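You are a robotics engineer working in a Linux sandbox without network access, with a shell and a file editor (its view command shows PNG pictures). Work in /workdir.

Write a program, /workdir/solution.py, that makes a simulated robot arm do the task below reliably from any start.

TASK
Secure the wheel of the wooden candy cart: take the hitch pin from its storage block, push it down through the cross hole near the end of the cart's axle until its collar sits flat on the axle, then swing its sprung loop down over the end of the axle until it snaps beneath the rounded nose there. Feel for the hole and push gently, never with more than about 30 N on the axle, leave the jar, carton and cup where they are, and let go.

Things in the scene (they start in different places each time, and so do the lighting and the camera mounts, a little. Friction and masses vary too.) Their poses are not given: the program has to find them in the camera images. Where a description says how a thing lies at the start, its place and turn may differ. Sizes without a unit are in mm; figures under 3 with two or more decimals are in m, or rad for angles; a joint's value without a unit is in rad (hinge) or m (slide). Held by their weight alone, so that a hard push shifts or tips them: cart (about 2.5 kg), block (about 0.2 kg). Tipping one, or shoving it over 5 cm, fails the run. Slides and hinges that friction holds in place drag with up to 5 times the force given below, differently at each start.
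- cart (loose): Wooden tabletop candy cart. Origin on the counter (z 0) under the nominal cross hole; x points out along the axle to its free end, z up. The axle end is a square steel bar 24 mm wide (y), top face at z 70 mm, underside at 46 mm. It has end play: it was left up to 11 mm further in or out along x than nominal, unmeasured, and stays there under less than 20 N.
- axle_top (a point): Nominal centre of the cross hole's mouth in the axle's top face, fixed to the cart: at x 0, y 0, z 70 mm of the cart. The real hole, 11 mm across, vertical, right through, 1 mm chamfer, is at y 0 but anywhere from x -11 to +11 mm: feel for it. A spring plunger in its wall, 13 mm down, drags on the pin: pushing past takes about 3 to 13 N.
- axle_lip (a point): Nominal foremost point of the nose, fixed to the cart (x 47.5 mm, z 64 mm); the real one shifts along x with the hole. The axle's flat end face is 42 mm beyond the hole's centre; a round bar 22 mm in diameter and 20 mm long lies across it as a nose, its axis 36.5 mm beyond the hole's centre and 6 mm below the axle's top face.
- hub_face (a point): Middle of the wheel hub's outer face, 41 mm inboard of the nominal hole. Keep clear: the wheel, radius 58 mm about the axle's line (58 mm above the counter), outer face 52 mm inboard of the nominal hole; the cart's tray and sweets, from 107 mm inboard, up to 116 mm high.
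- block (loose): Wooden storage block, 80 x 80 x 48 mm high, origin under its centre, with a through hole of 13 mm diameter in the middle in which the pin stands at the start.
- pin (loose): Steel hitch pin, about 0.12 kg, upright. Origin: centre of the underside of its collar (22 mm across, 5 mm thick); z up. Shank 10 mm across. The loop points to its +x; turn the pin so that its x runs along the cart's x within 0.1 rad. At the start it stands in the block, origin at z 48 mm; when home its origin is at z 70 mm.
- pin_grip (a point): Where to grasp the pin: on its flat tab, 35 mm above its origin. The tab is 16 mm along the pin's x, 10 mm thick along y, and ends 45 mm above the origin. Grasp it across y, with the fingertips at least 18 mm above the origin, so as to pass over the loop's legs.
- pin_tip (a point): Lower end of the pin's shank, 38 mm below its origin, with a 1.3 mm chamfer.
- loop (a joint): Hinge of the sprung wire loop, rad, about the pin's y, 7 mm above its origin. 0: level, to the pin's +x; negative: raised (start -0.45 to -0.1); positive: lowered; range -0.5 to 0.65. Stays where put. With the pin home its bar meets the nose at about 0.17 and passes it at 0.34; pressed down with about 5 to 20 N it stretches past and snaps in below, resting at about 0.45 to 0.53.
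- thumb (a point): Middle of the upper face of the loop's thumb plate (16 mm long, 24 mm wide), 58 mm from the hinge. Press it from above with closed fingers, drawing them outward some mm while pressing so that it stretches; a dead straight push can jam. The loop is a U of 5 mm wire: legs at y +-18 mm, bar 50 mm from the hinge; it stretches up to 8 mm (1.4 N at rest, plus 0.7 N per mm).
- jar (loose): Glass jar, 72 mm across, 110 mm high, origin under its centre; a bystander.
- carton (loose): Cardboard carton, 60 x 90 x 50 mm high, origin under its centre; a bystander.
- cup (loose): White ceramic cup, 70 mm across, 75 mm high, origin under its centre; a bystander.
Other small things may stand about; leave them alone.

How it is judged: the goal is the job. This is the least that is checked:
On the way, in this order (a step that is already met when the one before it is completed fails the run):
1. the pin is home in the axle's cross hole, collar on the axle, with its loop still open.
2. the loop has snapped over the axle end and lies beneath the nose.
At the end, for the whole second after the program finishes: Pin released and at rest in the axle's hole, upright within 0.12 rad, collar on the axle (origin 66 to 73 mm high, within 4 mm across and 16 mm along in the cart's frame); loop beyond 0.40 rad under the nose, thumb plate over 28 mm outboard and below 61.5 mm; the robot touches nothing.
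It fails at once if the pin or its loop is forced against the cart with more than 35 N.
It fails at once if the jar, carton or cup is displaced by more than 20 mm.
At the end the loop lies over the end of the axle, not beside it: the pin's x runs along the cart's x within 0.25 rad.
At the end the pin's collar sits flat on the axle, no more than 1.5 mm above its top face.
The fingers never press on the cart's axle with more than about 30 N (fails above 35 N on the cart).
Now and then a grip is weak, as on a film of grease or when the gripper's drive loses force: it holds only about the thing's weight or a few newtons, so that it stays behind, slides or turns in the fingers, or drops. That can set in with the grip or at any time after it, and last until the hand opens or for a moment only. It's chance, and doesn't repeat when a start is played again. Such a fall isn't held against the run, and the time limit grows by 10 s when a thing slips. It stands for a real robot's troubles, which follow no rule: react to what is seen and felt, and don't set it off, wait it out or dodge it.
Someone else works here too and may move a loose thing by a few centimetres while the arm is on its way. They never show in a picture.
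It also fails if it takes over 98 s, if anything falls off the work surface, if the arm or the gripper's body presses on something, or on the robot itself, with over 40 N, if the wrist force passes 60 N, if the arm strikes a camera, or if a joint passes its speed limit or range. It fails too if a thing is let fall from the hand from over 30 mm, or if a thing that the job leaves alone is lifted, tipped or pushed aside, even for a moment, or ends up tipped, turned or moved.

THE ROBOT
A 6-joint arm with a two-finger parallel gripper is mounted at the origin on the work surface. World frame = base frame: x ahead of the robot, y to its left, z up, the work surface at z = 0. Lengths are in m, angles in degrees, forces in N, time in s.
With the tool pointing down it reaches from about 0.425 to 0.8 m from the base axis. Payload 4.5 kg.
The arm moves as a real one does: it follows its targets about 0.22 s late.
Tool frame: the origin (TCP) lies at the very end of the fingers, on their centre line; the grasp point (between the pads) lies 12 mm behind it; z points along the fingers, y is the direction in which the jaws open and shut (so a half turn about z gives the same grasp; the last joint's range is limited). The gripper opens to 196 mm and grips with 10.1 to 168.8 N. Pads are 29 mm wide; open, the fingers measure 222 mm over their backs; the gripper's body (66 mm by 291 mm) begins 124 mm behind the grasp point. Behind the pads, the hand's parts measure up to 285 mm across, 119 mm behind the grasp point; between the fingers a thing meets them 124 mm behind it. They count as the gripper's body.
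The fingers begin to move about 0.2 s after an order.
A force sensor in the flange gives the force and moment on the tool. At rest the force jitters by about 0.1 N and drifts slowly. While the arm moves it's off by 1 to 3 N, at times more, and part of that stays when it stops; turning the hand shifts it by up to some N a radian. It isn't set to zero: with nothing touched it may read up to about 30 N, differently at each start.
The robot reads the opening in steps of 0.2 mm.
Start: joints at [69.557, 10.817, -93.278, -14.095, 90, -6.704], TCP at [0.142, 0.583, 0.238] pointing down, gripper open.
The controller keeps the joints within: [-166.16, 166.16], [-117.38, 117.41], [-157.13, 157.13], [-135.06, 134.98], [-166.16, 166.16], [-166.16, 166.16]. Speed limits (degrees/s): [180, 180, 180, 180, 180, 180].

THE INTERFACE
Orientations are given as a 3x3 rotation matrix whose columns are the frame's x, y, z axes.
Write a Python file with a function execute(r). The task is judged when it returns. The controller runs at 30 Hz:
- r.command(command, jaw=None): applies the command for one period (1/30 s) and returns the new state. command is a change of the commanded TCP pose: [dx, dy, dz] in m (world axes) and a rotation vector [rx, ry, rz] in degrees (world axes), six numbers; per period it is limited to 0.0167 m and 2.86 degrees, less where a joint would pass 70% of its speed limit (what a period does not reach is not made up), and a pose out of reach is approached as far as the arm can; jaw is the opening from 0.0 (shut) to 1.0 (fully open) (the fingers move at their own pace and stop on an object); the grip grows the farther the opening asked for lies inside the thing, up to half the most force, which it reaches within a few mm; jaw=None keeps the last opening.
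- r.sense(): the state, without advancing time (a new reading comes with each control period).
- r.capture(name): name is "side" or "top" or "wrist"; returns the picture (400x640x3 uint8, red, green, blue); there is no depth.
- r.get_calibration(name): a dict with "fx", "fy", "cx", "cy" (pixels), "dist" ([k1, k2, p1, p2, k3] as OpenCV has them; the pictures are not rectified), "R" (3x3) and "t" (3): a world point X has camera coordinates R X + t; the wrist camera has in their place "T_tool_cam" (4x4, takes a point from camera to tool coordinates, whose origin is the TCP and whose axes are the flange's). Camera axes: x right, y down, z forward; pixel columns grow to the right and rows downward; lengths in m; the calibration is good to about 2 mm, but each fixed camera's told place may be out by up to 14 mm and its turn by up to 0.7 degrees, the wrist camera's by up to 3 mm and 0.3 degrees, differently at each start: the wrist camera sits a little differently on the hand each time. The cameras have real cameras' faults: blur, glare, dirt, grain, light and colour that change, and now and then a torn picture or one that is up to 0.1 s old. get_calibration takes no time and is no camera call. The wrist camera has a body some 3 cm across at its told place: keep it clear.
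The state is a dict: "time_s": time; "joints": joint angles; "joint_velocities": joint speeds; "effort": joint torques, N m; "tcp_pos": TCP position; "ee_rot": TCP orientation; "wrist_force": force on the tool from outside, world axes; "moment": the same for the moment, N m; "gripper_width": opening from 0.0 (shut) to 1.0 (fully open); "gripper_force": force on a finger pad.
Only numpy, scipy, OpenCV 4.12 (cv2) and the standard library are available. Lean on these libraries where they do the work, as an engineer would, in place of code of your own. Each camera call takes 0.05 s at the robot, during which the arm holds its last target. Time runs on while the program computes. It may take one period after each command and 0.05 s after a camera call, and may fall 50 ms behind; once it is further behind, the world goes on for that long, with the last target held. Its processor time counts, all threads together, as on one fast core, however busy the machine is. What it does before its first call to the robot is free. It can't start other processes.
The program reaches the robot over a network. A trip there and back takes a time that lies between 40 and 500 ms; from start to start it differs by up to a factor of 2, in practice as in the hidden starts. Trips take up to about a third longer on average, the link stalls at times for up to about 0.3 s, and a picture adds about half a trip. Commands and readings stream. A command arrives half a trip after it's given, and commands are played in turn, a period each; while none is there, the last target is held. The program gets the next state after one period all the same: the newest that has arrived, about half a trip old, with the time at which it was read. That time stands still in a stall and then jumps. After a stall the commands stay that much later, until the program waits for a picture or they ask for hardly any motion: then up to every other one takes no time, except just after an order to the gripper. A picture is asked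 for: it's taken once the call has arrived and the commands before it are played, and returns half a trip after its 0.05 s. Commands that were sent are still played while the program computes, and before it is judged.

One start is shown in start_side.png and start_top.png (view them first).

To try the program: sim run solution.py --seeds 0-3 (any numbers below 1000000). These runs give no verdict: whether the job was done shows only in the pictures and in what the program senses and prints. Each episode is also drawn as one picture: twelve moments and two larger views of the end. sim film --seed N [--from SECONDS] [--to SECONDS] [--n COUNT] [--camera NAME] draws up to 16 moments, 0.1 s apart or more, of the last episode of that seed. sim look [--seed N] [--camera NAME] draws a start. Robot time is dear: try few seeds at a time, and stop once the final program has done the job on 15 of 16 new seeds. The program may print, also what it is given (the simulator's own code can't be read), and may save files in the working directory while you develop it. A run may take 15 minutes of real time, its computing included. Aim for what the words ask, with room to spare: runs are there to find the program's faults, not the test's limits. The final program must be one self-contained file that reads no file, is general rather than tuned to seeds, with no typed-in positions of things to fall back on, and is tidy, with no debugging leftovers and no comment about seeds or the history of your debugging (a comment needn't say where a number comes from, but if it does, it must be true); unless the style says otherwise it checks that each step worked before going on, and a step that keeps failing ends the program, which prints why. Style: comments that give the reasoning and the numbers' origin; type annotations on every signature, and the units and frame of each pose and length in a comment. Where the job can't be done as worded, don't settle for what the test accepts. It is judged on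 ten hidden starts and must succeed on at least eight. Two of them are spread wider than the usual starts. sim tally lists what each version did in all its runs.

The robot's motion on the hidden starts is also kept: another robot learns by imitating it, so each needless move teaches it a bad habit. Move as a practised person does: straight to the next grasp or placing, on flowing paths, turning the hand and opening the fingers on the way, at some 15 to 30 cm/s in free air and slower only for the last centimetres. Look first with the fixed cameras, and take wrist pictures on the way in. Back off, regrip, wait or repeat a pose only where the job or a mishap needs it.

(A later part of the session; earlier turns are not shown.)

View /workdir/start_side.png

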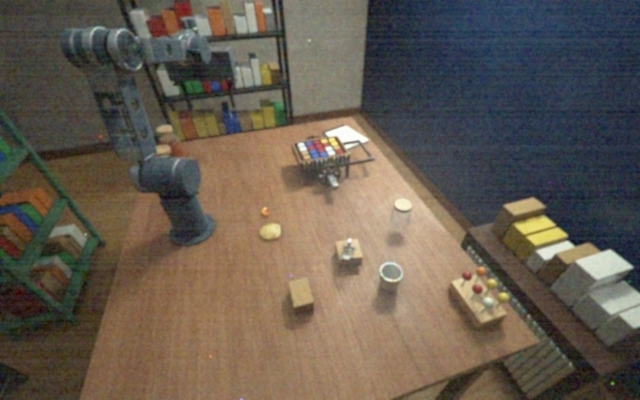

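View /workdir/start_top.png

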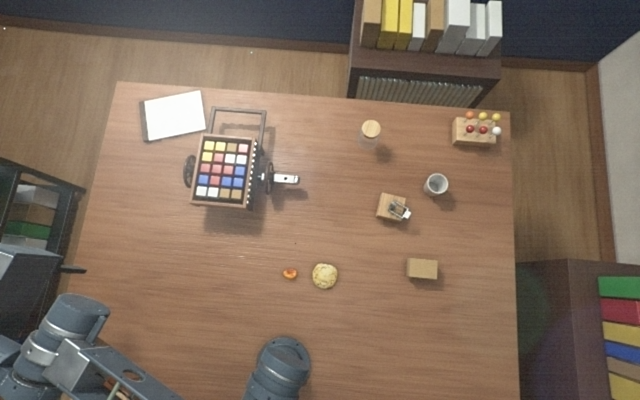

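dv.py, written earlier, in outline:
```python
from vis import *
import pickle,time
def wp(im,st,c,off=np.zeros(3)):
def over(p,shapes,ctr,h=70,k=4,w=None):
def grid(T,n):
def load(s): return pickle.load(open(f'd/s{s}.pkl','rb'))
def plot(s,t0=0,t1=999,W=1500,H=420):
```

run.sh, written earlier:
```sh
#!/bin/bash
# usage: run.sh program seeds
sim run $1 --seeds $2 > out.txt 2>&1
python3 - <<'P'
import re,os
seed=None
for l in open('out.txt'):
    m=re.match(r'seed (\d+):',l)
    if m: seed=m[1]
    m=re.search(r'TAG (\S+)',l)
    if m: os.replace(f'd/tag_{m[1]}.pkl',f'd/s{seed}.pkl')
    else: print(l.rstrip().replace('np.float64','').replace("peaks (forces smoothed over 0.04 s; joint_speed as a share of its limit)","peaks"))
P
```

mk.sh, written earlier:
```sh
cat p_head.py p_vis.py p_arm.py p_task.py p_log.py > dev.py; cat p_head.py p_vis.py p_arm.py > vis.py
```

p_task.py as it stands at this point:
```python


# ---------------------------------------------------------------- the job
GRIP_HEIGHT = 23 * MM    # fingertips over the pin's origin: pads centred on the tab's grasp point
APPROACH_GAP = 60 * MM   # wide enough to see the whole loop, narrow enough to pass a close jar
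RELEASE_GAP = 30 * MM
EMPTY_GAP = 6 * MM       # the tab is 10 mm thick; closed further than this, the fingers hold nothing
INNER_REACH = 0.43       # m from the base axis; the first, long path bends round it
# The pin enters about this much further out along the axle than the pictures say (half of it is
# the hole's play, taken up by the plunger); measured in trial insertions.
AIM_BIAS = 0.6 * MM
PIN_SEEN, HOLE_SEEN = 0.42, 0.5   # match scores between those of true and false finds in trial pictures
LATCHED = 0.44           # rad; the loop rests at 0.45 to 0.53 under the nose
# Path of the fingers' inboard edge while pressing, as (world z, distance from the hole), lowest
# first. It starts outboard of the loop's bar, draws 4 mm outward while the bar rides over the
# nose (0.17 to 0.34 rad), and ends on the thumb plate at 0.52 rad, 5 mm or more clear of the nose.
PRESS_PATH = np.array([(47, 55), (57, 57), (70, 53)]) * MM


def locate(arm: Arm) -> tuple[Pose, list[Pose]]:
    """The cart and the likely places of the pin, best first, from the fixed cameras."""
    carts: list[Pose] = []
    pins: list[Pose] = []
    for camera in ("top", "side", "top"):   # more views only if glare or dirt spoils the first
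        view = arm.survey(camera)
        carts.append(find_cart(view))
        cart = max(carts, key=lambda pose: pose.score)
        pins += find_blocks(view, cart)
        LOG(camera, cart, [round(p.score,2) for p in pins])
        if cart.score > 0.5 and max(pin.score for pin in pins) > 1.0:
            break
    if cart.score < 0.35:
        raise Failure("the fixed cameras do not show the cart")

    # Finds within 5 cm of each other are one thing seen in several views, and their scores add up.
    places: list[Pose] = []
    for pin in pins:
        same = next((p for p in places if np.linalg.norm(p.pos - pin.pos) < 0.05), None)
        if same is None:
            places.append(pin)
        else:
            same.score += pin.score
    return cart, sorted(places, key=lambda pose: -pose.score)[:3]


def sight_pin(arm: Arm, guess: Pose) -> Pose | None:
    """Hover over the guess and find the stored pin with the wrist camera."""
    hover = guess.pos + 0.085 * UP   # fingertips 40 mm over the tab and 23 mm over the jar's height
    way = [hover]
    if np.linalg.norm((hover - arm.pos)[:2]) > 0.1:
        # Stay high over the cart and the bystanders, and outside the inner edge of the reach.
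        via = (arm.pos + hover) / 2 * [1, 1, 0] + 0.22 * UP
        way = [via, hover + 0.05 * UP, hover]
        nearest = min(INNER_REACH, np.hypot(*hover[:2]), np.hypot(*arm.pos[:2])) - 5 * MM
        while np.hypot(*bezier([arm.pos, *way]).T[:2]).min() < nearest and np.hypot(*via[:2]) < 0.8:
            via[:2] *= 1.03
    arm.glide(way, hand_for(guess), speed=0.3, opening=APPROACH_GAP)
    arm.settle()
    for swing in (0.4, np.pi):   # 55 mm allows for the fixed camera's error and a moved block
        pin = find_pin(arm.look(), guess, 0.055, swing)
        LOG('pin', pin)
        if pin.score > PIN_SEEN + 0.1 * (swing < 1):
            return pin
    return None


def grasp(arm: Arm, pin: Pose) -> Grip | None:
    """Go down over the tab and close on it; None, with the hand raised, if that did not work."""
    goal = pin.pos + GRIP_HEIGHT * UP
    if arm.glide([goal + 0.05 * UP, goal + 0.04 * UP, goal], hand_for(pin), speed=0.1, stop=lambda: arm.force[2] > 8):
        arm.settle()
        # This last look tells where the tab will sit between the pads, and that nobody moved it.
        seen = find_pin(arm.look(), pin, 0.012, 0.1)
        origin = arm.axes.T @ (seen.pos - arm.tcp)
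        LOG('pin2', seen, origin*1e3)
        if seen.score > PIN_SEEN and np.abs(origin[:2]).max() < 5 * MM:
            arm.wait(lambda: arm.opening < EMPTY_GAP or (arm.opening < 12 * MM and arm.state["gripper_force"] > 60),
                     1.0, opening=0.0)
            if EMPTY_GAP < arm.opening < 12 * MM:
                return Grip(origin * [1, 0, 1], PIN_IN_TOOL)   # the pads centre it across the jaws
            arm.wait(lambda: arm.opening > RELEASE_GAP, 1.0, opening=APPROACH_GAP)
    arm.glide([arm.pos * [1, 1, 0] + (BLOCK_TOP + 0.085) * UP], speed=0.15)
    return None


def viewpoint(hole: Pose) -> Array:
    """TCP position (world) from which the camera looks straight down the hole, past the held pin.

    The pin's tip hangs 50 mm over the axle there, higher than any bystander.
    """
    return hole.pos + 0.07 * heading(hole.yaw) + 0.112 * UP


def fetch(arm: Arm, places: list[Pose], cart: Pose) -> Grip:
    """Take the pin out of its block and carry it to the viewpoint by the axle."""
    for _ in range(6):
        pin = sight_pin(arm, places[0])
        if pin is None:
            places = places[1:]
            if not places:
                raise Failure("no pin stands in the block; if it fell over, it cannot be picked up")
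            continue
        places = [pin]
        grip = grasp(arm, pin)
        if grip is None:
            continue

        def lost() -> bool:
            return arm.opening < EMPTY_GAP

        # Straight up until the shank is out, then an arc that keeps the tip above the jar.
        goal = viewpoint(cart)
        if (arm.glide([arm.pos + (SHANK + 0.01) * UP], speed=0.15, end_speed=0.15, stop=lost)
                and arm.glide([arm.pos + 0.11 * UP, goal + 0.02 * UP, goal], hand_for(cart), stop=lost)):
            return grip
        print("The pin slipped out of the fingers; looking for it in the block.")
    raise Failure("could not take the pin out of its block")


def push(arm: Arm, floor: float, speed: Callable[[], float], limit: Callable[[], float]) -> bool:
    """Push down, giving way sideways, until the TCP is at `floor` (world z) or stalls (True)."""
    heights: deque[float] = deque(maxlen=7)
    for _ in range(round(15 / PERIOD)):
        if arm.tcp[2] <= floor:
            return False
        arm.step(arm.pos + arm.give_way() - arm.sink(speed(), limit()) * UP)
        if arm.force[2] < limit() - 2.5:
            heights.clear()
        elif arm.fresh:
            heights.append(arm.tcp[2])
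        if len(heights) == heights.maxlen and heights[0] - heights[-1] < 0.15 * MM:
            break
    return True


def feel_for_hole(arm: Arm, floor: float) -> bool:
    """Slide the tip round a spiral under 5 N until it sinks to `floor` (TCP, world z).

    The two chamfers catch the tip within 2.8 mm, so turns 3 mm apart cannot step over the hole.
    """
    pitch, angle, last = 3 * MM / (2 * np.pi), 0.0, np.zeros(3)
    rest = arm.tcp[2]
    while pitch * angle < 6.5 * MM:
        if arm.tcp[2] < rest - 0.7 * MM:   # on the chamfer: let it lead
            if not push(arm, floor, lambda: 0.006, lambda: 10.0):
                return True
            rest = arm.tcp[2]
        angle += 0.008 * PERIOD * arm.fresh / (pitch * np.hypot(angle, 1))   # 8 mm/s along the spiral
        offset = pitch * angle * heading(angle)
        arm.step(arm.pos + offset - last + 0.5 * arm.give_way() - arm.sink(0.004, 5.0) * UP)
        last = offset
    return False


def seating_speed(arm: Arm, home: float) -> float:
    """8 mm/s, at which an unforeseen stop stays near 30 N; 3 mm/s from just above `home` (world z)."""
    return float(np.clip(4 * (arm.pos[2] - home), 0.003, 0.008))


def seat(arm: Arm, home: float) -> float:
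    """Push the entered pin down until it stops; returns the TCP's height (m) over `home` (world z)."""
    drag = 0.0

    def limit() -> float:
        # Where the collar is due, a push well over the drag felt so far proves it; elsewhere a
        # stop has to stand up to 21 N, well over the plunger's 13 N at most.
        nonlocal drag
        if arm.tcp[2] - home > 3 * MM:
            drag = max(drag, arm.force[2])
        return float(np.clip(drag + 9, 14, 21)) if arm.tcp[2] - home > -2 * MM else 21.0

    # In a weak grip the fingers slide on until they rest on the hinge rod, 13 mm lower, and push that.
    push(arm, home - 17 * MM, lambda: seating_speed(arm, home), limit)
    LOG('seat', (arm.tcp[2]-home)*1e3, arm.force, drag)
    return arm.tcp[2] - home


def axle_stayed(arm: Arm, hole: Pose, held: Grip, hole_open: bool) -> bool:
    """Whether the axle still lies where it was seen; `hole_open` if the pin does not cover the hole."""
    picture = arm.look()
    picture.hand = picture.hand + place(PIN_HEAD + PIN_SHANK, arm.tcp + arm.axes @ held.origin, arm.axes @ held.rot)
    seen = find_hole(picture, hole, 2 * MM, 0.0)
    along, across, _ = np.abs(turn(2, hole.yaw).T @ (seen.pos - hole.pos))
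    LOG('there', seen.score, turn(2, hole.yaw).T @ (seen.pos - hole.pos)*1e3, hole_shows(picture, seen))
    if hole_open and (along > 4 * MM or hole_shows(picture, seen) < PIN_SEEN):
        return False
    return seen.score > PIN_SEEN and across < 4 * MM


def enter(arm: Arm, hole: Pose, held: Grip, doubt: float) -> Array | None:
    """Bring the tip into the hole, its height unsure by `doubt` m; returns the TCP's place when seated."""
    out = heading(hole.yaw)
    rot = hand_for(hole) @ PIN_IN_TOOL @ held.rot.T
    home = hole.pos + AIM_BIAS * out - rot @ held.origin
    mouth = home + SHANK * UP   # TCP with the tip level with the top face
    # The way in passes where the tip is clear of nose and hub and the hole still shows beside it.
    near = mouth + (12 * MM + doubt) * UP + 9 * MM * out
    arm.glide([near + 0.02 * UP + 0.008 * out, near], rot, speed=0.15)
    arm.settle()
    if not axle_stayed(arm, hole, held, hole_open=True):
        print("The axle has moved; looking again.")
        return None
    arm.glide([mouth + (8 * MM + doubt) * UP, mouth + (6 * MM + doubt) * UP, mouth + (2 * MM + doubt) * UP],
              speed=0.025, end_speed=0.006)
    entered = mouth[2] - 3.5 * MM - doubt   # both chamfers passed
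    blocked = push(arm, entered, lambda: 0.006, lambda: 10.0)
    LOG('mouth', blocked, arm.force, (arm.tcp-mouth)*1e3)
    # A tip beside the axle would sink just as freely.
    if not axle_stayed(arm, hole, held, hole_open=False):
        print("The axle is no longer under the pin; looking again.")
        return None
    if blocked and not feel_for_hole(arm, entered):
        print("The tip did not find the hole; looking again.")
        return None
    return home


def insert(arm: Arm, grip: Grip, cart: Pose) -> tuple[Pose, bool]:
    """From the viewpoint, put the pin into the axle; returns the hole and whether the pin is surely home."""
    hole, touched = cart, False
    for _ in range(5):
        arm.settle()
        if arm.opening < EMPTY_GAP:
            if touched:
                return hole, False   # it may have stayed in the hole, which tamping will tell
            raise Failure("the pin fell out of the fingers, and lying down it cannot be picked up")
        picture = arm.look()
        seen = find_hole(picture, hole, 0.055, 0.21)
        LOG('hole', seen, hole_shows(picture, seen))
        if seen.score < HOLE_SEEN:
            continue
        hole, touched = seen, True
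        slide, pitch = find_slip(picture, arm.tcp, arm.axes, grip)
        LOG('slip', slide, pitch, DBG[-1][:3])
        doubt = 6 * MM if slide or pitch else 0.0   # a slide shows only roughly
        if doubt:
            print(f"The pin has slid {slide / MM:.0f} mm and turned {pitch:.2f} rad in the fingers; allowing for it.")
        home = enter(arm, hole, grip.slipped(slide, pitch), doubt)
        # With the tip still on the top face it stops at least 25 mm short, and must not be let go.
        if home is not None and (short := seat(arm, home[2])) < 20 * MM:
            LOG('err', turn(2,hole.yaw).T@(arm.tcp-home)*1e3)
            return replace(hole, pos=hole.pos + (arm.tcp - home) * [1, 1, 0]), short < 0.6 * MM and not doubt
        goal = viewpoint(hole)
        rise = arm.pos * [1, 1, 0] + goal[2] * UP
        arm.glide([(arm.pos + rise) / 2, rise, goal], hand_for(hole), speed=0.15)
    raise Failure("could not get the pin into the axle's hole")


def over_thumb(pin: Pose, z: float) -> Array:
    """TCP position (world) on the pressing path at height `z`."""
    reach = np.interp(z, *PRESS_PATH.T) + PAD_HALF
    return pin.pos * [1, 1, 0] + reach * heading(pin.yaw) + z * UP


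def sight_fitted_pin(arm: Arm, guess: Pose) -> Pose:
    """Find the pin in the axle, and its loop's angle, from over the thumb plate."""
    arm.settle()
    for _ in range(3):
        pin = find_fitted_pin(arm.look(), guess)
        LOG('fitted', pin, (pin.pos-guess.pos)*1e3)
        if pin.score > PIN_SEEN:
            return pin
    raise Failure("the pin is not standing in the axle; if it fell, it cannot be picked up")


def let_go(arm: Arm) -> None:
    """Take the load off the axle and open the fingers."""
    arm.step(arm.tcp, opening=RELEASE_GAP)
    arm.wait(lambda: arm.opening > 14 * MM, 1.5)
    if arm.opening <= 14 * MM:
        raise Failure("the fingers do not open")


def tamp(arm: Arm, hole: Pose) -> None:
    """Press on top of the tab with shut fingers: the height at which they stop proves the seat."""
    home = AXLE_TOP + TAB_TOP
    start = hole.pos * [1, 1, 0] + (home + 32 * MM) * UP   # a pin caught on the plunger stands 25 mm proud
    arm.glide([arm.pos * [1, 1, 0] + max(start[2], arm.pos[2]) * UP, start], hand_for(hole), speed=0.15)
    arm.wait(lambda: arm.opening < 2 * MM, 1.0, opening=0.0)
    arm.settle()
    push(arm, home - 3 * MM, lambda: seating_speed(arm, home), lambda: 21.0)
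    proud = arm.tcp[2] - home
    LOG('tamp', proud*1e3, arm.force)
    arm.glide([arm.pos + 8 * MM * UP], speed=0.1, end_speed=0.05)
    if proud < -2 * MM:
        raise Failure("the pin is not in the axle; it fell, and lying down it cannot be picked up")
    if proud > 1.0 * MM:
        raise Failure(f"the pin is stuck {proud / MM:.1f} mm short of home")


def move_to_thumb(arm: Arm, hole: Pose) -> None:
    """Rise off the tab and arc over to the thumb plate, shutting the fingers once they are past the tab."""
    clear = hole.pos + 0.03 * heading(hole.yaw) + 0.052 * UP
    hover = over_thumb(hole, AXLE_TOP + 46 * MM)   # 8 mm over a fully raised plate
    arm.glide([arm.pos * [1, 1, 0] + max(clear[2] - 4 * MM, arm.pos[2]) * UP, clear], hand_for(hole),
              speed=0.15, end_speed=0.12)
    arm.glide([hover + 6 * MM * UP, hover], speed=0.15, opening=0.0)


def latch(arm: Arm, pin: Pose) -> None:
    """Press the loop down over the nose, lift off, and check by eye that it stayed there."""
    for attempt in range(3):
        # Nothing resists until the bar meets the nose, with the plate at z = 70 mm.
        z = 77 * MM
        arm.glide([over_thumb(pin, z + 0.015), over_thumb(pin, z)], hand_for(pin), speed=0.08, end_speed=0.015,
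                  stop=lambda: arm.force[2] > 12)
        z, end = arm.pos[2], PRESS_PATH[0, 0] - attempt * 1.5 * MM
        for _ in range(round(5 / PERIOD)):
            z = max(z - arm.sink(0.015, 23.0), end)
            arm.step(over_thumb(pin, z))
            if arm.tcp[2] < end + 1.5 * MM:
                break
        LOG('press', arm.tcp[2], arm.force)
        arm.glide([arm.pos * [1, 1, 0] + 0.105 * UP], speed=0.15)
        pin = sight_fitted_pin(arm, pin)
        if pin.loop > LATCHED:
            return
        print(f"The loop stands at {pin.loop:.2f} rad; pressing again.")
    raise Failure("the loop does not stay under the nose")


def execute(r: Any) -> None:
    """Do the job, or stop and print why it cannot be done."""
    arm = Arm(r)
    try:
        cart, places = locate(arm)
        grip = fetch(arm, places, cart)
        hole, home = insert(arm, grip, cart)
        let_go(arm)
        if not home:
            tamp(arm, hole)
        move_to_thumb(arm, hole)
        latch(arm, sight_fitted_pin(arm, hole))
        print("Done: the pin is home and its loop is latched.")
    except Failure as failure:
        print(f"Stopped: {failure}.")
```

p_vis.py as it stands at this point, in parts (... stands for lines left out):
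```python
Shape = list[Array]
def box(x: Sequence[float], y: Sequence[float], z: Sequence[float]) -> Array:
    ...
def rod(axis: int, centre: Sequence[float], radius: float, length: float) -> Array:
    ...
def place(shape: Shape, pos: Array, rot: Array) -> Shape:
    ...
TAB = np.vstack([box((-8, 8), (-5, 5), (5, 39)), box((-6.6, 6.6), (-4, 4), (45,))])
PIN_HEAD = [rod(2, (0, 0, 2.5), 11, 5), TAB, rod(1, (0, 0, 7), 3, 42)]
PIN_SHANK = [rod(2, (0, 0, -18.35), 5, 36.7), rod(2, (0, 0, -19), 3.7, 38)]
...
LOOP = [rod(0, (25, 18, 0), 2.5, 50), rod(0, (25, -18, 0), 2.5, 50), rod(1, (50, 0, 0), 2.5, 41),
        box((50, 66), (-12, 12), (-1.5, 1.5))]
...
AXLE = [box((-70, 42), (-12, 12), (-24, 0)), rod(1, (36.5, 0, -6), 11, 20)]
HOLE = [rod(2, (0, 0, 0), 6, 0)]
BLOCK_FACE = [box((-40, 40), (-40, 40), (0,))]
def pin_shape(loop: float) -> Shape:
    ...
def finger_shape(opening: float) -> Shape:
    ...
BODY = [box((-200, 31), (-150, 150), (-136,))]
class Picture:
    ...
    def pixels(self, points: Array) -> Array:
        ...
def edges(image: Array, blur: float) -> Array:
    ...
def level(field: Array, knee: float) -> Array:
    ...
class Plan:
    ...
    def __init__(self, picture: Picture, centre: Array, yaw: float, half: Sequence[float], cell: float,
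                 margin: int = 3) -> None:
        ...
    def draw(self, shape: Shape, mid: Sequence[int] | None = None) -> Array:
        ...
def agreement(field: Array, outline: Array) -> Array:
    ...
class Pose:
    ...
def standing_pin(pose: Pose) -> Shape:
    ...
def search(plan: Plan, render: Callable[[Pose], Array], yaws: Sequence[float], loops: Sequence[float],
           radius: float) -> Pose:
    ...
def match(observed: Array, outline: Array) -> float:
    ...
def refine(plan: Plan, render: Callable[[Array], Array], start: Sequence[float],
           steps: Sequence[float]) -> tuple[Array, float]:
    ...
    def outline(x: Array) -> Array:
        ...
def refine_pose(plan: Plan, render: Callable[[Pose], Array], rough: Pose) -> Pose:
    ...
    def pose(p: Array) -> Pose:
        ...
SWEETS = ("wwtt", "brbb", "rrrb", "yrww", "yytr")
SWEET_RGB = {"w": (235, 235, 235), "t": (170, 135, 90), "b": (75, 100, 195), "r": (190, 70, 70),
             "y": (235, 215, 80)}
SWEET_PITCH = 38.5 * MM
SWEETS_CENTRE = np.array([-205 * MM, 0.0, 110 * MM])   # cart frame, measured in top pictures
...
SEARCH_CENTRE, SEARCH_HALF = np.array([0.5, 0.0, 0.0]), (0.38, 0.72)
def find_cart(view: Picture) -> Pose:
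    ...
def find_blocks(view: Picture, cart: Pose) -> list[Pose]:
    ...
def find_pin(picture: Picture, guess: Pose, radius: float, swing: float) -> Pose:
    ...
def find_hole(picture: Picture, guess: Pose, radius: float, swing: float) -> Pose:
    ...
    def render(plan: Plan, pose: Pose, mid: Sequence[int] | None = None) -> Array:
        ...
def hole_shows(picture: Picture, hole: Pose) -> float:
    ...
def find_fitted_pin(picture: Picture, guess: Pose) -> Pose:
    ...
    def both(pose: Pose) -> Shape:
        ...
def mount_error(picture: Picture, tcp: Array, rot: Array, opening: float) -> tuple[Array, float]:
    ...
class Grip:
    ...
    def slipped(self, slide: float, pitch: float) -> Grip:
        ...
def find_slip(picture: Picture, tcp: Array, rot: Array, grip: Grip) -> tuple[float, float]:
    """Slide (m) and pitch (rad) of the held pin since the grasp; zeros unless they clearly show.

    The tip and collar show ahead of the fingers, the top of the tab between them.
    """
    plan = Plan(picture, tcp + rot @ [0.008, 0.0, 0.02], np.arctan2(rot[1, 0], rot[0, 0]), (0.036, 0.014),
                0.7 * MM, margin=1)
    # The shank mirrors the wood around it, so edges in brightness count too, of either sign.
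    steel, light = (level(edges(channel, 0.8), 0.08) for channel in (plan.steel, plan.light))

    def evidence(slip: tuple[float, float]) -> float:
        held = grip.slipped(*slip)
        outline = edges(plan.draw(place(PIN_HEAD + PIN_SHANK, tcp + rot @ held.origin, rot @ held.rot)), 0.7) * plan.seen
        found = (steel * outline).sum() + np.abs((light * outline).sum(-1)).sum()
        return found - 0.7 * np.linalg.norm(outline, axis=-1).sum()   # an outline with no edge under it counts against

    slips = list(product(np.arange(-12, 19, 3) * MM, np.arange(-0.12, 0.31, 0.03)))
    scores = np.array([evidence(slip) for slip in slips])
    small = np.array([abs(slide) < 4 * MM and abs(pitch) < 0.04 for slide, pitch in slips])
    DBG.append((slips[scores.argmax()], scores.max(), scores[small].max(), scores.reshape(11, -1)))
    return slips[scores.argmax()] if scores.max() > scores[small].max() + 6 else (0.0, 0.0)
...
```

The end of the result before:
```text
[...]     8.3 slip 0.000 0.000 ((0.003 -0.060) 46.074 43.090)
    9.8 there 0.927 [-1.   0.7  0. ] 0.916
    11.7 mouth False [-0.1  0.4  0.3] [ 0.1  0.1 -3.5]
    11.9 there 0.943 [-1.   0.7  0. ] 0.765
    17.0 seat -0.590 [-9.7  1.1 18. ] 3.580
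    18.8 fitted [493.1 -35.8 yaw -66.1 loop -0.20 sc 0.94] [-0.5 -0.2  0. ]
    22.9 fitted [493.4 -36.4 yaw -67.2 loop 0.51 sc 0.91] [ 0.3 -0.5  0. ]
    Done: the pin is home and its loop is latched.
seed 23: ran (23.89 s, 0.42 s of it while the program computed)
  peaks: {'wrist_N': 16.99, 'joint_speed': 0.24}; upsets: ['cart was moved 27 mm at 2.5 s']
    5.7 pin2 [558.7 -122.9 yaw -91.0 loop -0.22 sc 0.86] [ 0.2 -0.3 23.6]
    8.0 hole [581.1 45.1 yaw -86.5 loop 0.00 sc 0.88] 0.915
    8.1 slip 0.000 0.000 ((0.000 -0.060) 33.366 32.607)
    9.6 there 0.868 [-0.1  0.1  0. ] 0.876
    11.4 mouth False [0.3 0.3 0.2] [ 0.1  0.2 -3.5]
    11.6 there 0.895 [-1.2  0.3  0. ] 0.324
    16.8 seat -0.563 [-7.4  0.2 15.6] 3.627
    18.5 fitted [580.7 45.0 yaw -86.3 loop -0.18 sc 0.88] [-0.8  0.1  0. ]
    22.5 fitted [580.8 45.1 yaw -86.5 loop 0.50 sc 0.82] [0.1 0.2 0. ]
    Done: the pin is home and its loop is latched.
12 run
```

```bash
cd /workdir; python3 - <<'E'
from dv import *
def cr(s): return [cv2.resize(p[0][60:290,215:385,::-1],None,fx=1.6,fy=1.6,interpolation=cv2.INTER_CUBIC) for p in load(s)[1] if p[3]=='wrist'][:7]
cv2.imwrite('m.png',grid(sum([cr(s) for s in (13,14,19,7)],[]),7))
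cv2.imwrite('m2.png',np.vstack([plot(s,4) for s in (14,19,12)]))
for s in (4,9,14,15,19):
    log,_=load(s); g=[(round(l[0]['time_s'],1),round(l[0]['gripper_force']),round(l[0]['gripper_width']*196,1)) for l in log if 5<l[0]['time_s']<22]
    print(s,[b for a,b in zip(g,g[1:]) if abs(a[1]-b[1])>3])
E
```

View /workdir/m.png

View /workdir/m2.png

```text
4 [(6.6, 85, 9.5), (12.2, 49, 9.6), (12.2, 40, 9.8), (19.9, 90, 9.5), (20.4, 11, 10.4), (20.5, 2, 14.3)]
9 [(6.9, 84, 9.5), (7.1, 44, 9.6), (7.1, 34, 9.8), (20.1, 84, 9.6)]
14 [(5.9, 85, 9.5), (6.1, 69, 9.6), (6.1, 49, 9.6), (6.1, 45, 9.6), (20.6, 91, 9.5), (21.3, 10, 10.4), (21.4, 1, 14.3)]
15 [(6.1, 84, 9.5), (8.6, 44, 9.6), (8.6, 34, 9.8), (14.0, 85, 9.6), (20.0, 0, 12.1)]
19 [(6.3, 84, 9.5), (7.4, 27, 9.8), (7.5, 12, 9.8), (7.5, 84, 9.5), (19.1, 0, 10.4)]
```

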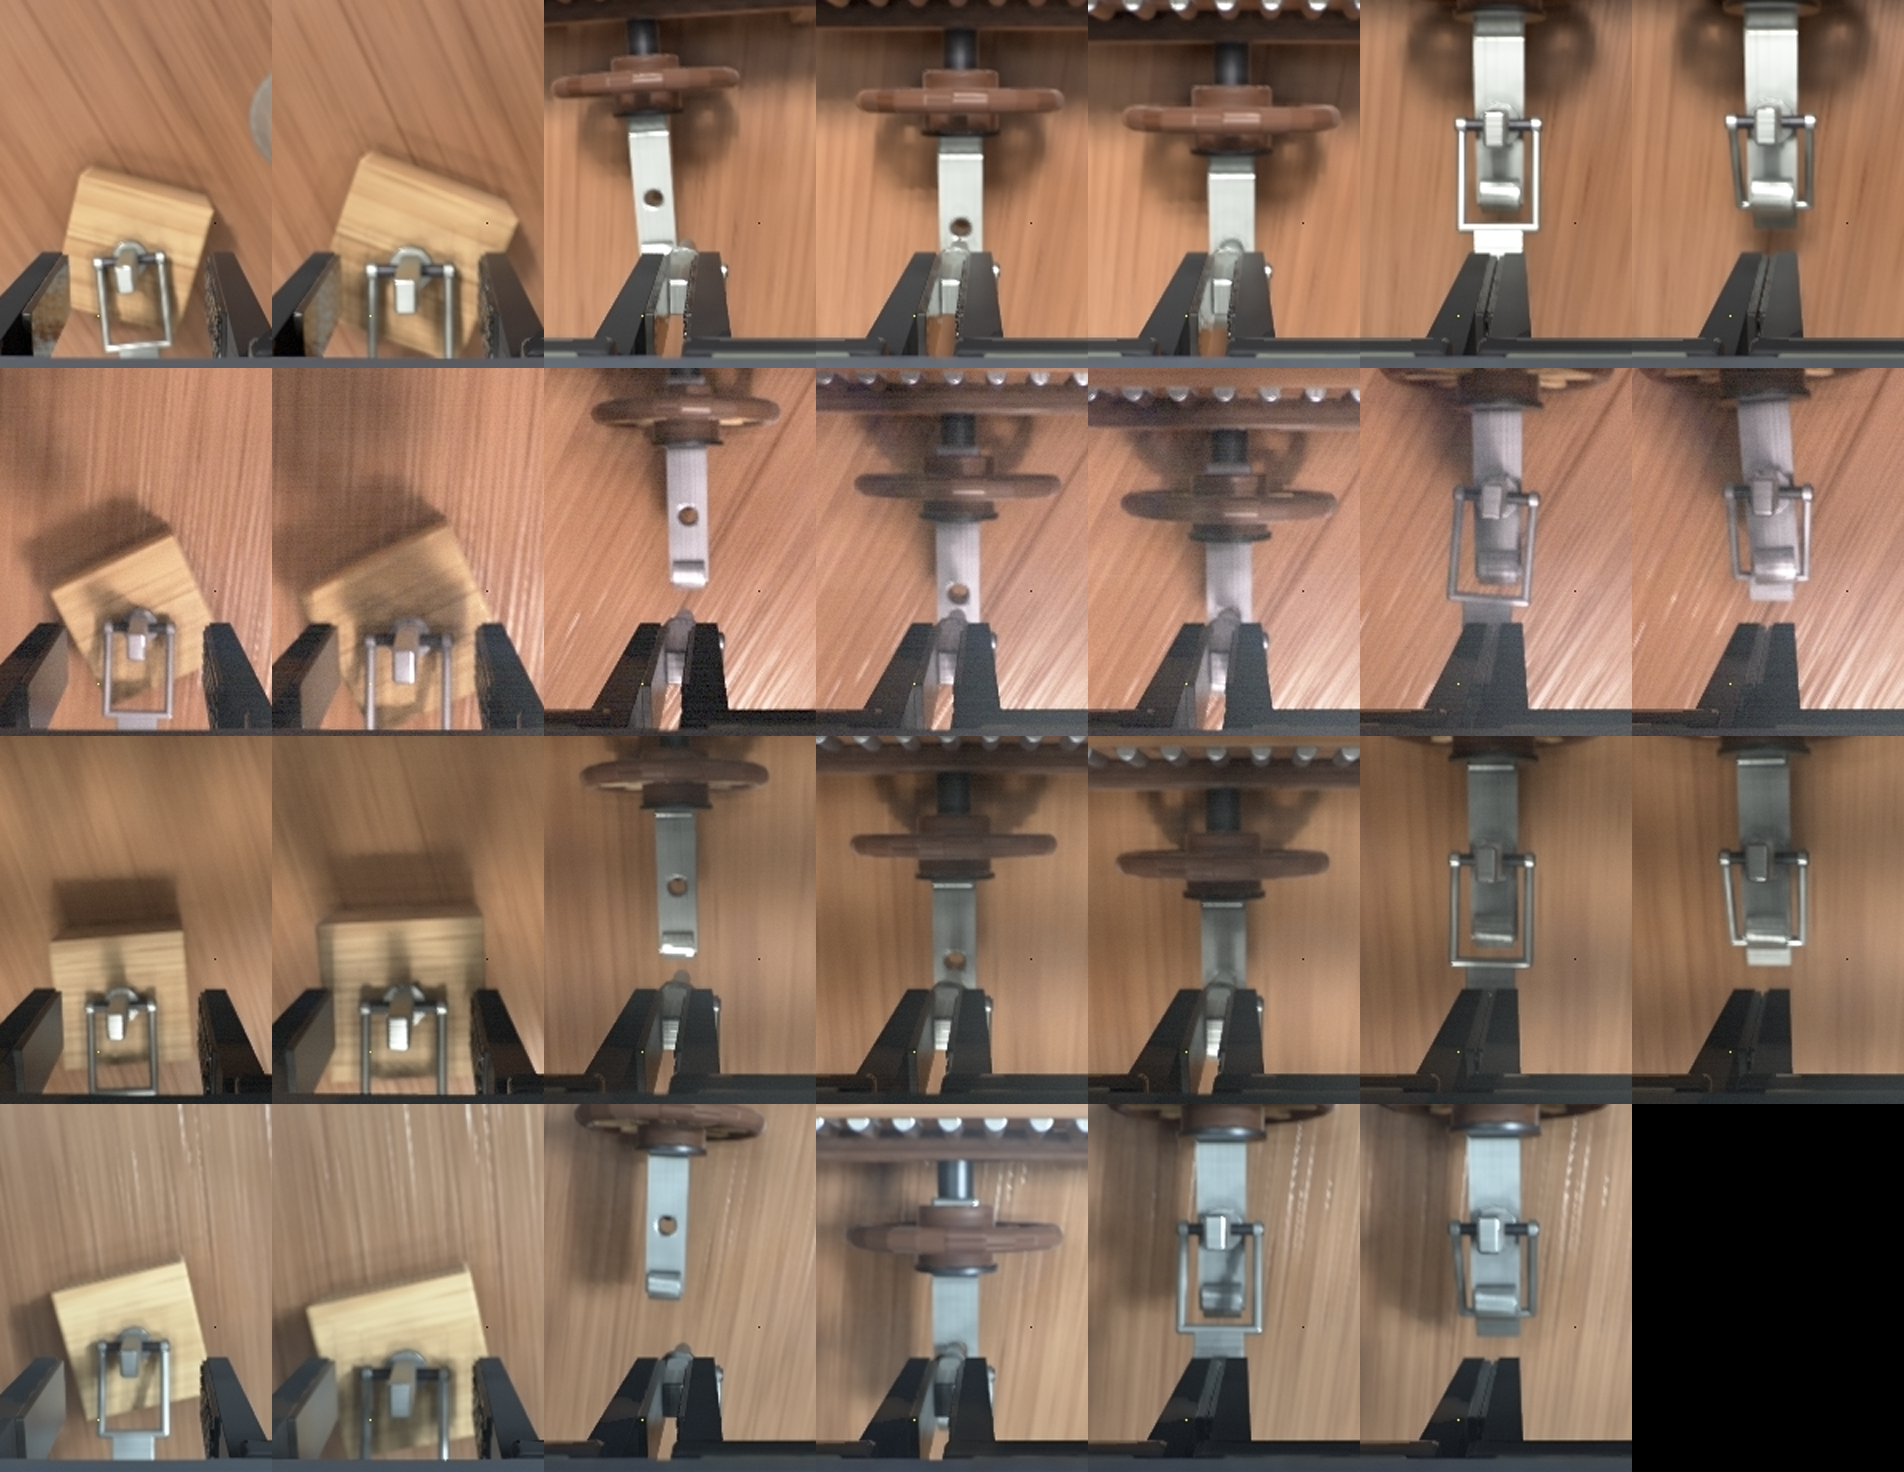

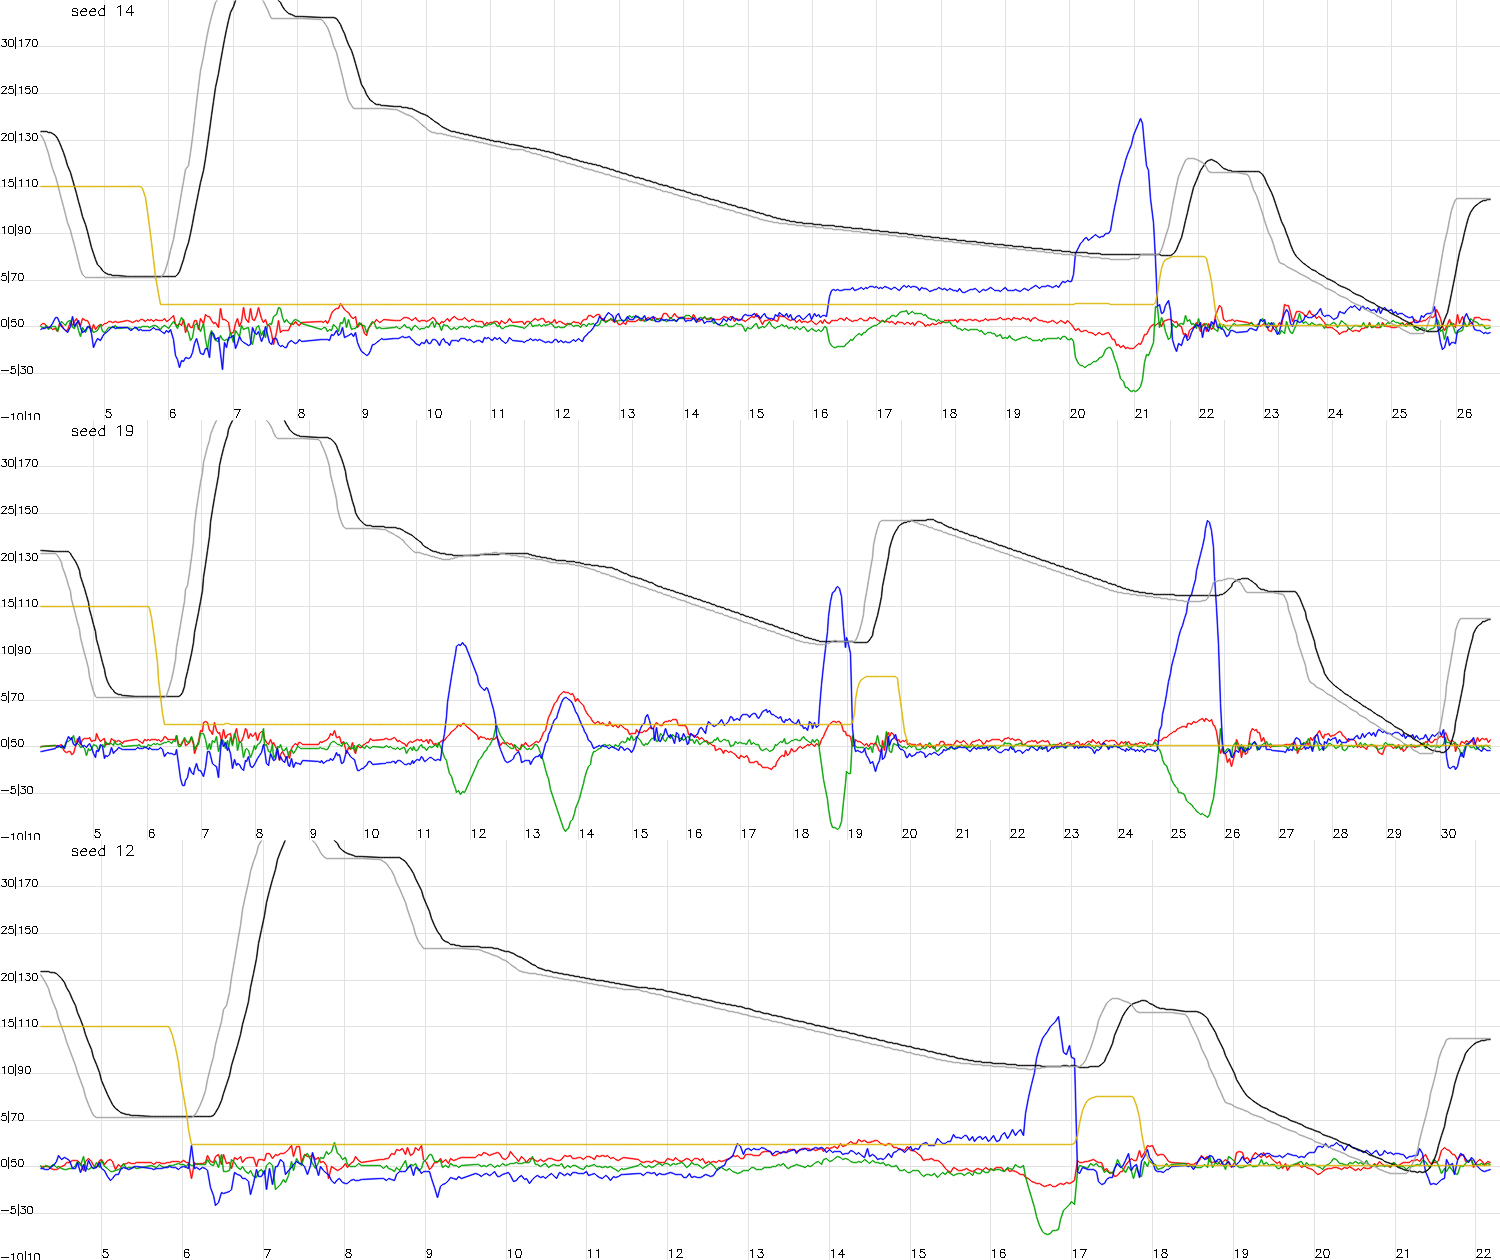

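```bash
cd /workdir; cat > t10.py <<'E'
from dv import *
A=[]
for s in range(12,24):
    log,P=load(s); im,_,c,_=P[0]; top=Picture(im,c,c['R'].T,-c['R'].T@c['t'],[]); cart=find_cart(top); pin=max(find_blocks(top,cart),key=lambda b:b.score)
    st=P[1][1]; e,_=mount_error(wp(*P[1][:3]),st['tcp_pos'],st['ee_rot'],st['gripper_width']*.196)
    W=[wp(*p[:3],e) for p in P[1:]]
    p1=find_pin(W[0],pin,.055,.4); p2=find_pin(W[1],p1,.012,.1)
    off=P[2][1]['ee_rot'].T@(p2.pos-P[2][1]['tcp_pos']); off[1]=0
    for i in (2,3): st=P[i+1][1]; W[i].hand+=place(PIN_HEAD+PIN_SHANK,st['tcp_pos']+st['ee_rot']@off,st['ee_rot']@PIN_IN_TOOL)
    h=find_hole(W[2],cart,.075,.21); n=find_hole(W[3],h,.004,0); Rh=turn(2,h.yaw).T
    L=[l[0] for l in log if l[0]['time_s']>P[5][1]['time_s'] and l[0]['time_s']<P[6][1]['time_s']-3 and .096<l[0]['tcp_pos'][2]<.104 and l[0]['gripper_width']<.052 and l[0]['gripper_width']>.04]
    t=np.mean([l['tcp_pos']+l['ee_rot']@off for l in L],0) if L else np.full(3,np.nan)
    a=np.r_[(Rh@(t-h.pos))[:2],(Rh@(t-n.pos))[:2]]*1e3; A.append(a); print(s,a.round(1),round(h.score,2),round(np.degrees(n.yaw-h.yaw),1))
print(np.nanmean(A,0),np.nanstd(A,0))
E
sed -i 's/-3 and .096/-1.5 and .096/' t10.py; python3 t10.py
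```

```text
12 [0.7 0.2 2.  0.3] 0.93 0.1
13 [ 0.7  0.6  0.1 -0. ] 0.89 0.6
14 [0.6 0.4 2.9 0.3] 0.91 0.6
15 [ 0.4  0.6 -0.2  0.2] 0.86 0.7
16 [ 1.2 -0.3  1.7  0. ] 0.93 1.0
17 [ 2.3 -0.3  1.1 -0.2] 0.88 0.6
18 [1.6 0.3 1.8 0.1] 0.87 0.6
19 [ 3.1  0.1  3.4 -0.2] 0.9 0.0
20 [-0.   1.2  1.7  0.4] 0.89 0.6
21 [2.1 0.6 2.4 0.1] 0.9 -0.0
22 [ 0.6  0.3  2.2 -0.4] 0.9 -0.4
23 [0.8 0.2 1.  0.1] 0.88 0.8
[1.1915 0.3267 1.6808 0.0629] [0.8734 0.4059 0.9964 0.2263]
```

```bash
cd /workdir; python3 - <<'E'
s=open('p_task.py').read()
def rep(a,b):
    global s
    assert s.count(a)==1,a
    s=s.replace(a,b)
rep('''# The pin enters about this much further out along the axle than the pictures say (half of it is
# the hole's play, taken up by the plunger); measured in trial insertions.
AIM_BIAS = 0.6 * MM''','''AIM_BIAS = 1.0 * MM      # in trial insertions the pin ran about this far outboard of the pictured hole
SEARCH_RADIUS = 0.07     # m: a fixed camera's error (25 mm), end play (11 mm) and a move by hand (35 mm)''')
rep('''    arm.settle()
    for swing in (0.4, np.pi):   # 55 mm allows for the fixed camera's error and a moved block
        pin = find_pin(arm.look(), guess, 0.055, swing)
        LOG('pin', pin)
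        if pin.score > PIN_SEEN + 0.1 * (swing < 1):
            return pin
    return None
''','''    arm.settle()
    pin = find_pin(arm.look(), guess, SEARCH_RADIUS, 0.4)
    LOG('pin', pin)
    if pin.score < SURELY_SEEN:
        # The hand may hide it, or it has turned: look from further out and up, for any heading.
        arm.glide([hover + 0.04 * heading(guess.yaw) + 0.03 * UP], speed=0.15)
        arm.settle()
        pin = max(pin, find_pin(arm.look(), guess, SEARCH_RADIUS + 0.02, np.pi), key=lambda pose: pose.score)
        LOG('pin', pin)
    return pin if pin.score > SEEN else None
''')
rep("PIN_SEEN, HOLE_SEEN = 0.42, 0.5   # match scores between those of true and false finds in trial pictures",
    "# In trial pictures true matches scored 0.8 to 0.95 (0.57 through haze), and bare wood under 0.4.\nSEEN, SURELY_SEEN = 0.42, 0.55")
a=s.index("def axle_stayed"); b=s.index("def over_thumb")
s=s[:a]+'''def without_pin(picture: Picture, arm: Arm, held: Grip) -> Picture:
    """The picture with the held pin counted as part of the hand, so that it is not taken for the axle."""
    pin = place(PIN_HEAD + PIN_SHANK, arm.tcp + arm.axes @ held.origin, arm.axes @ held.rot)
    return replace(picture, hand=picture.hand + pin)


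def recheck(arm: Arm, hole: Pose, held: Grip, covered: bool) -> Pose | None:
    """The hole seen afresh, or None if the axle has moved. If the pin covers it, only the sides count."""
    picture = without_pin(arm.look(), arm, held)
    seen = find_hole(picture, hole, 3 * MM, 0.0)
    along, across, _ = np.abs(turn(2, hole.yaw).T @ (seen.pos - hole.pos))
    LOG('there', seen.score, turn(2, hole.yaw).T @ (seen.pos - hole.pos)*1e3, hole_shows(picture, seen))
    if seen.score > SEEN and across < 4 * MM and (covered or (along < 5 * MM and hole_shows(picture, seen) > SEEN)):
        return seen
    print("The axle has moved; looking again.")
    return None


def enter(arm: Arm, hole: Pose, held: Grip, doubt: float) -> Array | None:
    """Bring the tip into the hole, its height unsure by `doubt` m; returns the seated TCP's place (world)."""
    out = heading(hole.yaw)
    rot = hand_for(hole) @ PIN_IN_TOOL @ held.rot.T
    mouth = hole.pos + AIM_BIAS * out - rot @ held.origin + SHANK * UP   # TCP with the tip in the mouth
    # The way in passes where the tip is clear of nose and hub and the hole still shows beside it.
    near = mouth + (12 * MM + doubt) * UP + 9 * MM * out
    arm.glide([near + 0.02 * UP + 0.008 * out, near], rot, speed=0.15)
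    arm.settle()
    seen = recheck(arm, hole, held, covered=False)
    if seen is None:
        return None
    mouth += (seen.pos - hole.pos) / 2   # both views are good to about 1 mm
    arm.glide([mouth + (9 * MM + doubt) * UP, mouth + (6 * MM + doubt) * UP], speed=0.03, end_speed=0.008)
    entered = mouth[2] - 3.5 * MM - doubt   # both chamfers passed
    blocked = push(arm, entered, lambda: 0.008, lambda: 10.0)
    LOG('mouth', blocked, arm.force, (arm.tcp-mouth)*1e3)
    if recheck(arm, hole, held, covered=True) is None:   # beside the axle the tip would sink just as freely
        return None
    if blocked and not feel_for_hole(arm, entered):
        print("The tip did not find the hole; looking again.")
        return None
    return mouth - SHANK * UP


def insert(arm: Arm, grip: Grip, cart: Pose) -> tuple[Pose, bool]:
    """From the viewpoint, put the pin into the axle; returns the hole and whether the pin is surely home."""
    hole, tried = cart, False
    for _ in range(5):
        arm.settle()
        if arm.opening < EMPTY_GAP:
            if tried:
                return hole, False   # it may have stayed in the hole, which tamping will tell
            raise Failure("the pin fell out of the fingers, and lying down it cannot be picked up")
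        picture = arm.look()
        slide, pitch = find_slip(picture, arm.tcp, arm.axes, grip)
        LOG('slip', slide, pitch, DBG[-1][:3])
        held = grip.slipped(slide, pitch)
        picture = without_pin(picture, arm, held)
        seen = find_hole(picture, hole, SEARCH_RADIUS, 0.21)
        LOG('hole', seen, hole_shows(picture, seen))
        if seen.score < SURELY_SEEN or hole_shows(picture, seen) < SEEN:
            arm.glide([viewpoint(hole) + 0.04 * heading(hole.yaw)], speed=0.15)   # the hand may hide it
            continue
        hole, tried = seen, True
        doubt = 6 * MM if slide or pitch else 0.0   # a slide shows only roughly
        if doubt:
            print(f"The pin has slid {slide / MM:.0f} mm and turned {pitch:.2f} rad in the fingers; allowing for it.")
        home = enter(arm, hole, held, doubt)
        # With the tip still on the top face it stops at least 25 mm short, and must not be let go.
        if home is not None and (short := seat(arm, home[2])) < 20 * MM:
            LOG('err', turn(2,hole.yaw).T@(arm.tcp-home)*1e3)
            felt = (arm.tcp + arm.axes @ held.origin) * [1, 1, 0] + AXLE_TOP * UP
            return replace(hole, pos=felt), short < 0.6 * MM and not doubt
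        goal = viewpoint(hole)
        rise = arm.pos * [1, 1, 0] + goal[2] * UP
        arm.glide([(arm.pos + rise) / 2, rise, goal], hand_for(hole), speed=0.15)
    raise Failure("could not get the pin into the axle's hole")


'''+s[b:]
s=s.replace("PIN_SEEN","SEEN")
rep('''    """8 mm/s, at which an unforeseen stop stays near 30 N; 3 mm/s from just above `home` (world z)."""
    return float(np.clip(4 * (arm.pos[2] - home), 0.003, 0.008))''','''    """9 mm/s, so that an unforeseen stop stays under 30 N; 3.5 mm/s from just above `home` (world z)."""
    return float(np.clip(4 * (arm.pos[2] - home), 0.0035, 0.009))''')
open('p_task.py','w').write(s)
s=open('p_vis.py').read()
rep("abs(slide) < 4 * MM and abs(pitch) < 0.04 for","abs(slide) < 4 * MM and -0.07 < pitch < 0.04 for")
rep("    small = np.array(","    # A tip that does not stand out reads as a small negative pitch; feeling for the hole covers that much.\n    small = np.array(")
open('p_vis.py','w').write(s)
E
sh mk.sh
python3 - <<'E'
s=open('dev.py').read()
def mk(n,*R):
    t=s
    for a,b in R: assert t.count(a)==1,a; t=t.replace(a,b)
    open(n,'w').write(t)
mk('i_aim.py',("AIM_BIAS = 1.0 * MM","AIM_BIAS = 5.5 * MM"),("mouth += (seen.pos - hole.pos) / 2","mouth += (seen.pos - hole.pos) / 2+.002*heading(hole.yaw+1.57)"))
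mk('i_slide.py',("goal = pin.pos + GRIP_HEIGHT * UP","goal = pin.pos + (GRIP_HEIGHT+.011) * UP"),("Grip(origin * [1, 0, 1],","Grip(origin * [1, 0, 1]-[0,0,.011],"))
mk('i_tilt.py',("goal + 0.04 * UP, goal], hand_for(pin),","goal + 0.04 * UP, goal+.002*heading(pin.yaw)], hand_for(pin)@turn(1,-.16),"),("Grip(origin * [1, 0, 1],","Grip(np.array([0,0,.0236]),"),("np.abs(origin[:2]).max() < 5 * MM","True"))
mk('i_stay.py',("        goal = viewpoint(cart)\n","        goal = viewpoint(cart)\n        if _==0: arm.wait(lambda:False,.5,.012); arm.glide([arm.pos+.026*UP],speed=.1); arm.settle(); arm.step(arm.pos,opening=0.)\n"))
E
for p in "i_aim.py 24" "i_slide.py 25" "i_tilt.py 26" "i_stay.py 27"; do echo == $p; ./run.sh $p | grep -vE "drawn|printed| top |mount|press "; done
```

```text
== i_aim.py 24
seed 24: ran (26.27 s, 0.48 s of it while the program computed)
  peaks: {'wrist_N': 21.37, 'joint_speed': 0.22}; upsets: ['cart was moved 35 mm at 2.2 s']
    0.5 side [470.1 147.4 yaw -70.0 loop 0.00 sc 0.60] [1.36, 0.73, 0.73, 0.94, 0.81, 0.68]
    4.2 pin [507.4 -114.2 yaw -104.5 loop -0.08 sc 0.84]
    5.6 pin2 [507.2 -114.2 yaw -103.8 loop -0.17 sc 0.88] [-0.2 -0.3 23.6]
    8.4 slip 0.000 0.000 ((0.000 -0.060) 40.494 40.494)
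    8.4 hole [435.4 141.9 yaw -72.5 loop 0.00 sc 0.88] 0.810
    9.7 there 0.907 [-0.9  0.9  0. ] 0.909
    11.6 mouth True [-6.5 -1.4 16.2] [ 0.9  0.3 -1. ]
    11.8 there 0.919 [0.3 0.4 0. ] 0.941
    19.2 seat -0.607 [-10.2  -0.8  19.6] 3.917
    19.2 err [-4.2 -0.6 -0.6]
    20.9 fitted [436.4 142.2 yaw -72.3 loop -0.19 sc 0.93] [-1.1  0.5  0. ]
    24.9 fitted [436.7 141.7 yaw -72.2 loop 0.51 sc 0.84] [ 0.3 -0.5  0. ]
    Done: the pin is home and its loop is latched.
1 run
== i_slide.py 25
seed 25: ran (31.51 s, 0.26 s of it while the program computed)
  peaks: {'wrist_N': 25.47, 'joint_speed': 0.3}
    4.5 pin [393.1 -274.6 yaw -65.0 loop -0.22 sc 0.90]
    5.8 pin2 [393.3 -274.5 yaw -64.9 loop -0.20 sc 0.91] [ 0.   0.3 34.6]
    9.1 slip 0.012 -0.030 ((0.012 -0.030) 60.350 47.604)
    9.1 hole [544.1 67.5 yaw -77.1 loop 0.00 sc 0.92] 0.882
    The pin has slid 12 mm and turned -0.03 rad in the fingers; allowing for it.
    10.3 there 0.914 [-0.2  0.4  0. ] 0.894
    14.0 mouth False [ 0.1 -1.7  1.2] [ 0.2 -0.4 -9.7]
    14.2 there 0.952 [-0.3  0.6  0. ] 0.034
    18.4 seat -1.361 [-4.8  2.3 14.9] 4.682
    18.4 err [ 1.9  0.9 -1.4]
    24.8 tamp -0.209 [-6.8 -0.5 23.9]
    26.1 fitted [544.5 66.9 yaw -77.4 loop -0.17 sc 0.93] [-1.4  1.8  0. ]
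    30.1 fitted [544.6 66.8 yaw -77.3 loop 0.51 sc 0.93] [ 0.1 -0.1  0. ]
    Done: the pin is home and its loop is latched.
1 run
== i_tilt.py 26
seed 26: ran (30.42 s, 0.18 s of it while the program computed)
  peaks: {'wrist_N': 23.87, 'joint_speed': 0.3}
    4.2 pin [495.5 -225.6 yaw -126.0 loop -0.12 sc 0.88]
    5.5 pin2 [495.4 -225.7 yaw -126.0 loop -0.14 sc 0.81] [ 5.5 -0.2 23.1]
    8.6 slip 0.000 0.150 ((0.000 0.150) 74.047 26.444)
    8.6 hole [431.9 78.4 yaw -65.0 loop 0.00 sc 0.83] 0.906
    The pin has slid 0 mm and turned 0.15 rad in the fingers; allowing for it.
    9.9 there 0.805 [-0.9 -0.1  0. ] 0.876
    13.3 mouth False [ 0.3 -0.6  0.5] [ 0.1  0.  -9.7]
    13.4 there 0.877 [ 2.  -0.3  0. ] 0.019
    17.4 seat -0.713 [-9.3 -0.1 17.9] 4.744
    17.4 err [ 1.1  0.4 -0.7]
    23.7 tamp -0.211 [-6.5 -0.8 23.2]
    25.1 fitted [432.1 77.8 yaw -65.1 loop -0.12 sc 0.85] [-0.8  0.8  0. ]
    29.0 fitted [432.2 77.8 yaw -65.5 loop 0.49 sc 0.84] [ 0.1 -0.   0. ]
    Done: the pin is home and its loop is latched.
1 run
== i_stay.py 27
seed 27: ran (28.65 s, 0.21 s of it while the program computed)
  peaks: {'wrist_N': 17.85, 'joint_speed': 0.28}; upsets: ['cart was moved 32 mm at 3.0 s']
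    4.2 pin [454.5 -207.7 yaw -138.9 loop -0.23 sc 0.90]
    5.7 pin2 [454.3 -207.4 yaw -138.5 loop -0.15 sc 0.88] [-0.1 -0.4 23.6]
    The pin slipped out of the fingers; looking for it in the block.
    8.7 pin [454.9 -207.7 yaw -138.9 loop -0.23 sc 0.91]
    10.1 pin2 [454.5 -207.6 yaw -138.6 loop -0.15 sc 0.88] [-0.2 -0.5 23.6]
    13.2 slip 0.000 0.000 ((0.000 -0.030) 51.973 51.973)
    13.2 hole [628.4 -21.6 yaw -78.7 loop 0.00 sc 0.87] 0.848
    14.8 there 0.917 [-1.2  0.6  0. ] 0.917
    16.8 mouth False [-0.5  0.7  0.9] [ 0.1  0.1 -3.5]
    16.9 there 0.941 [-1.5  0.7  0. ] 0.792
    21.6 seat -0.544 [-8.6  1.1 16.7] 4.738
    21.6 err [-0.1  0.3 -0.5]
    23.2 fitted [628.6 -21.3 yaw -79.0 loop -0.21 sc 0.94] [-0.5  0.4  0. ]
    27.3 fitted [628.7 -22.0 yaw -79.3 loop 0.51 sc 0.92] [ 0.1 -0.7  0. ]
    Done: the pin is home and its loop is latched.
1 run
```

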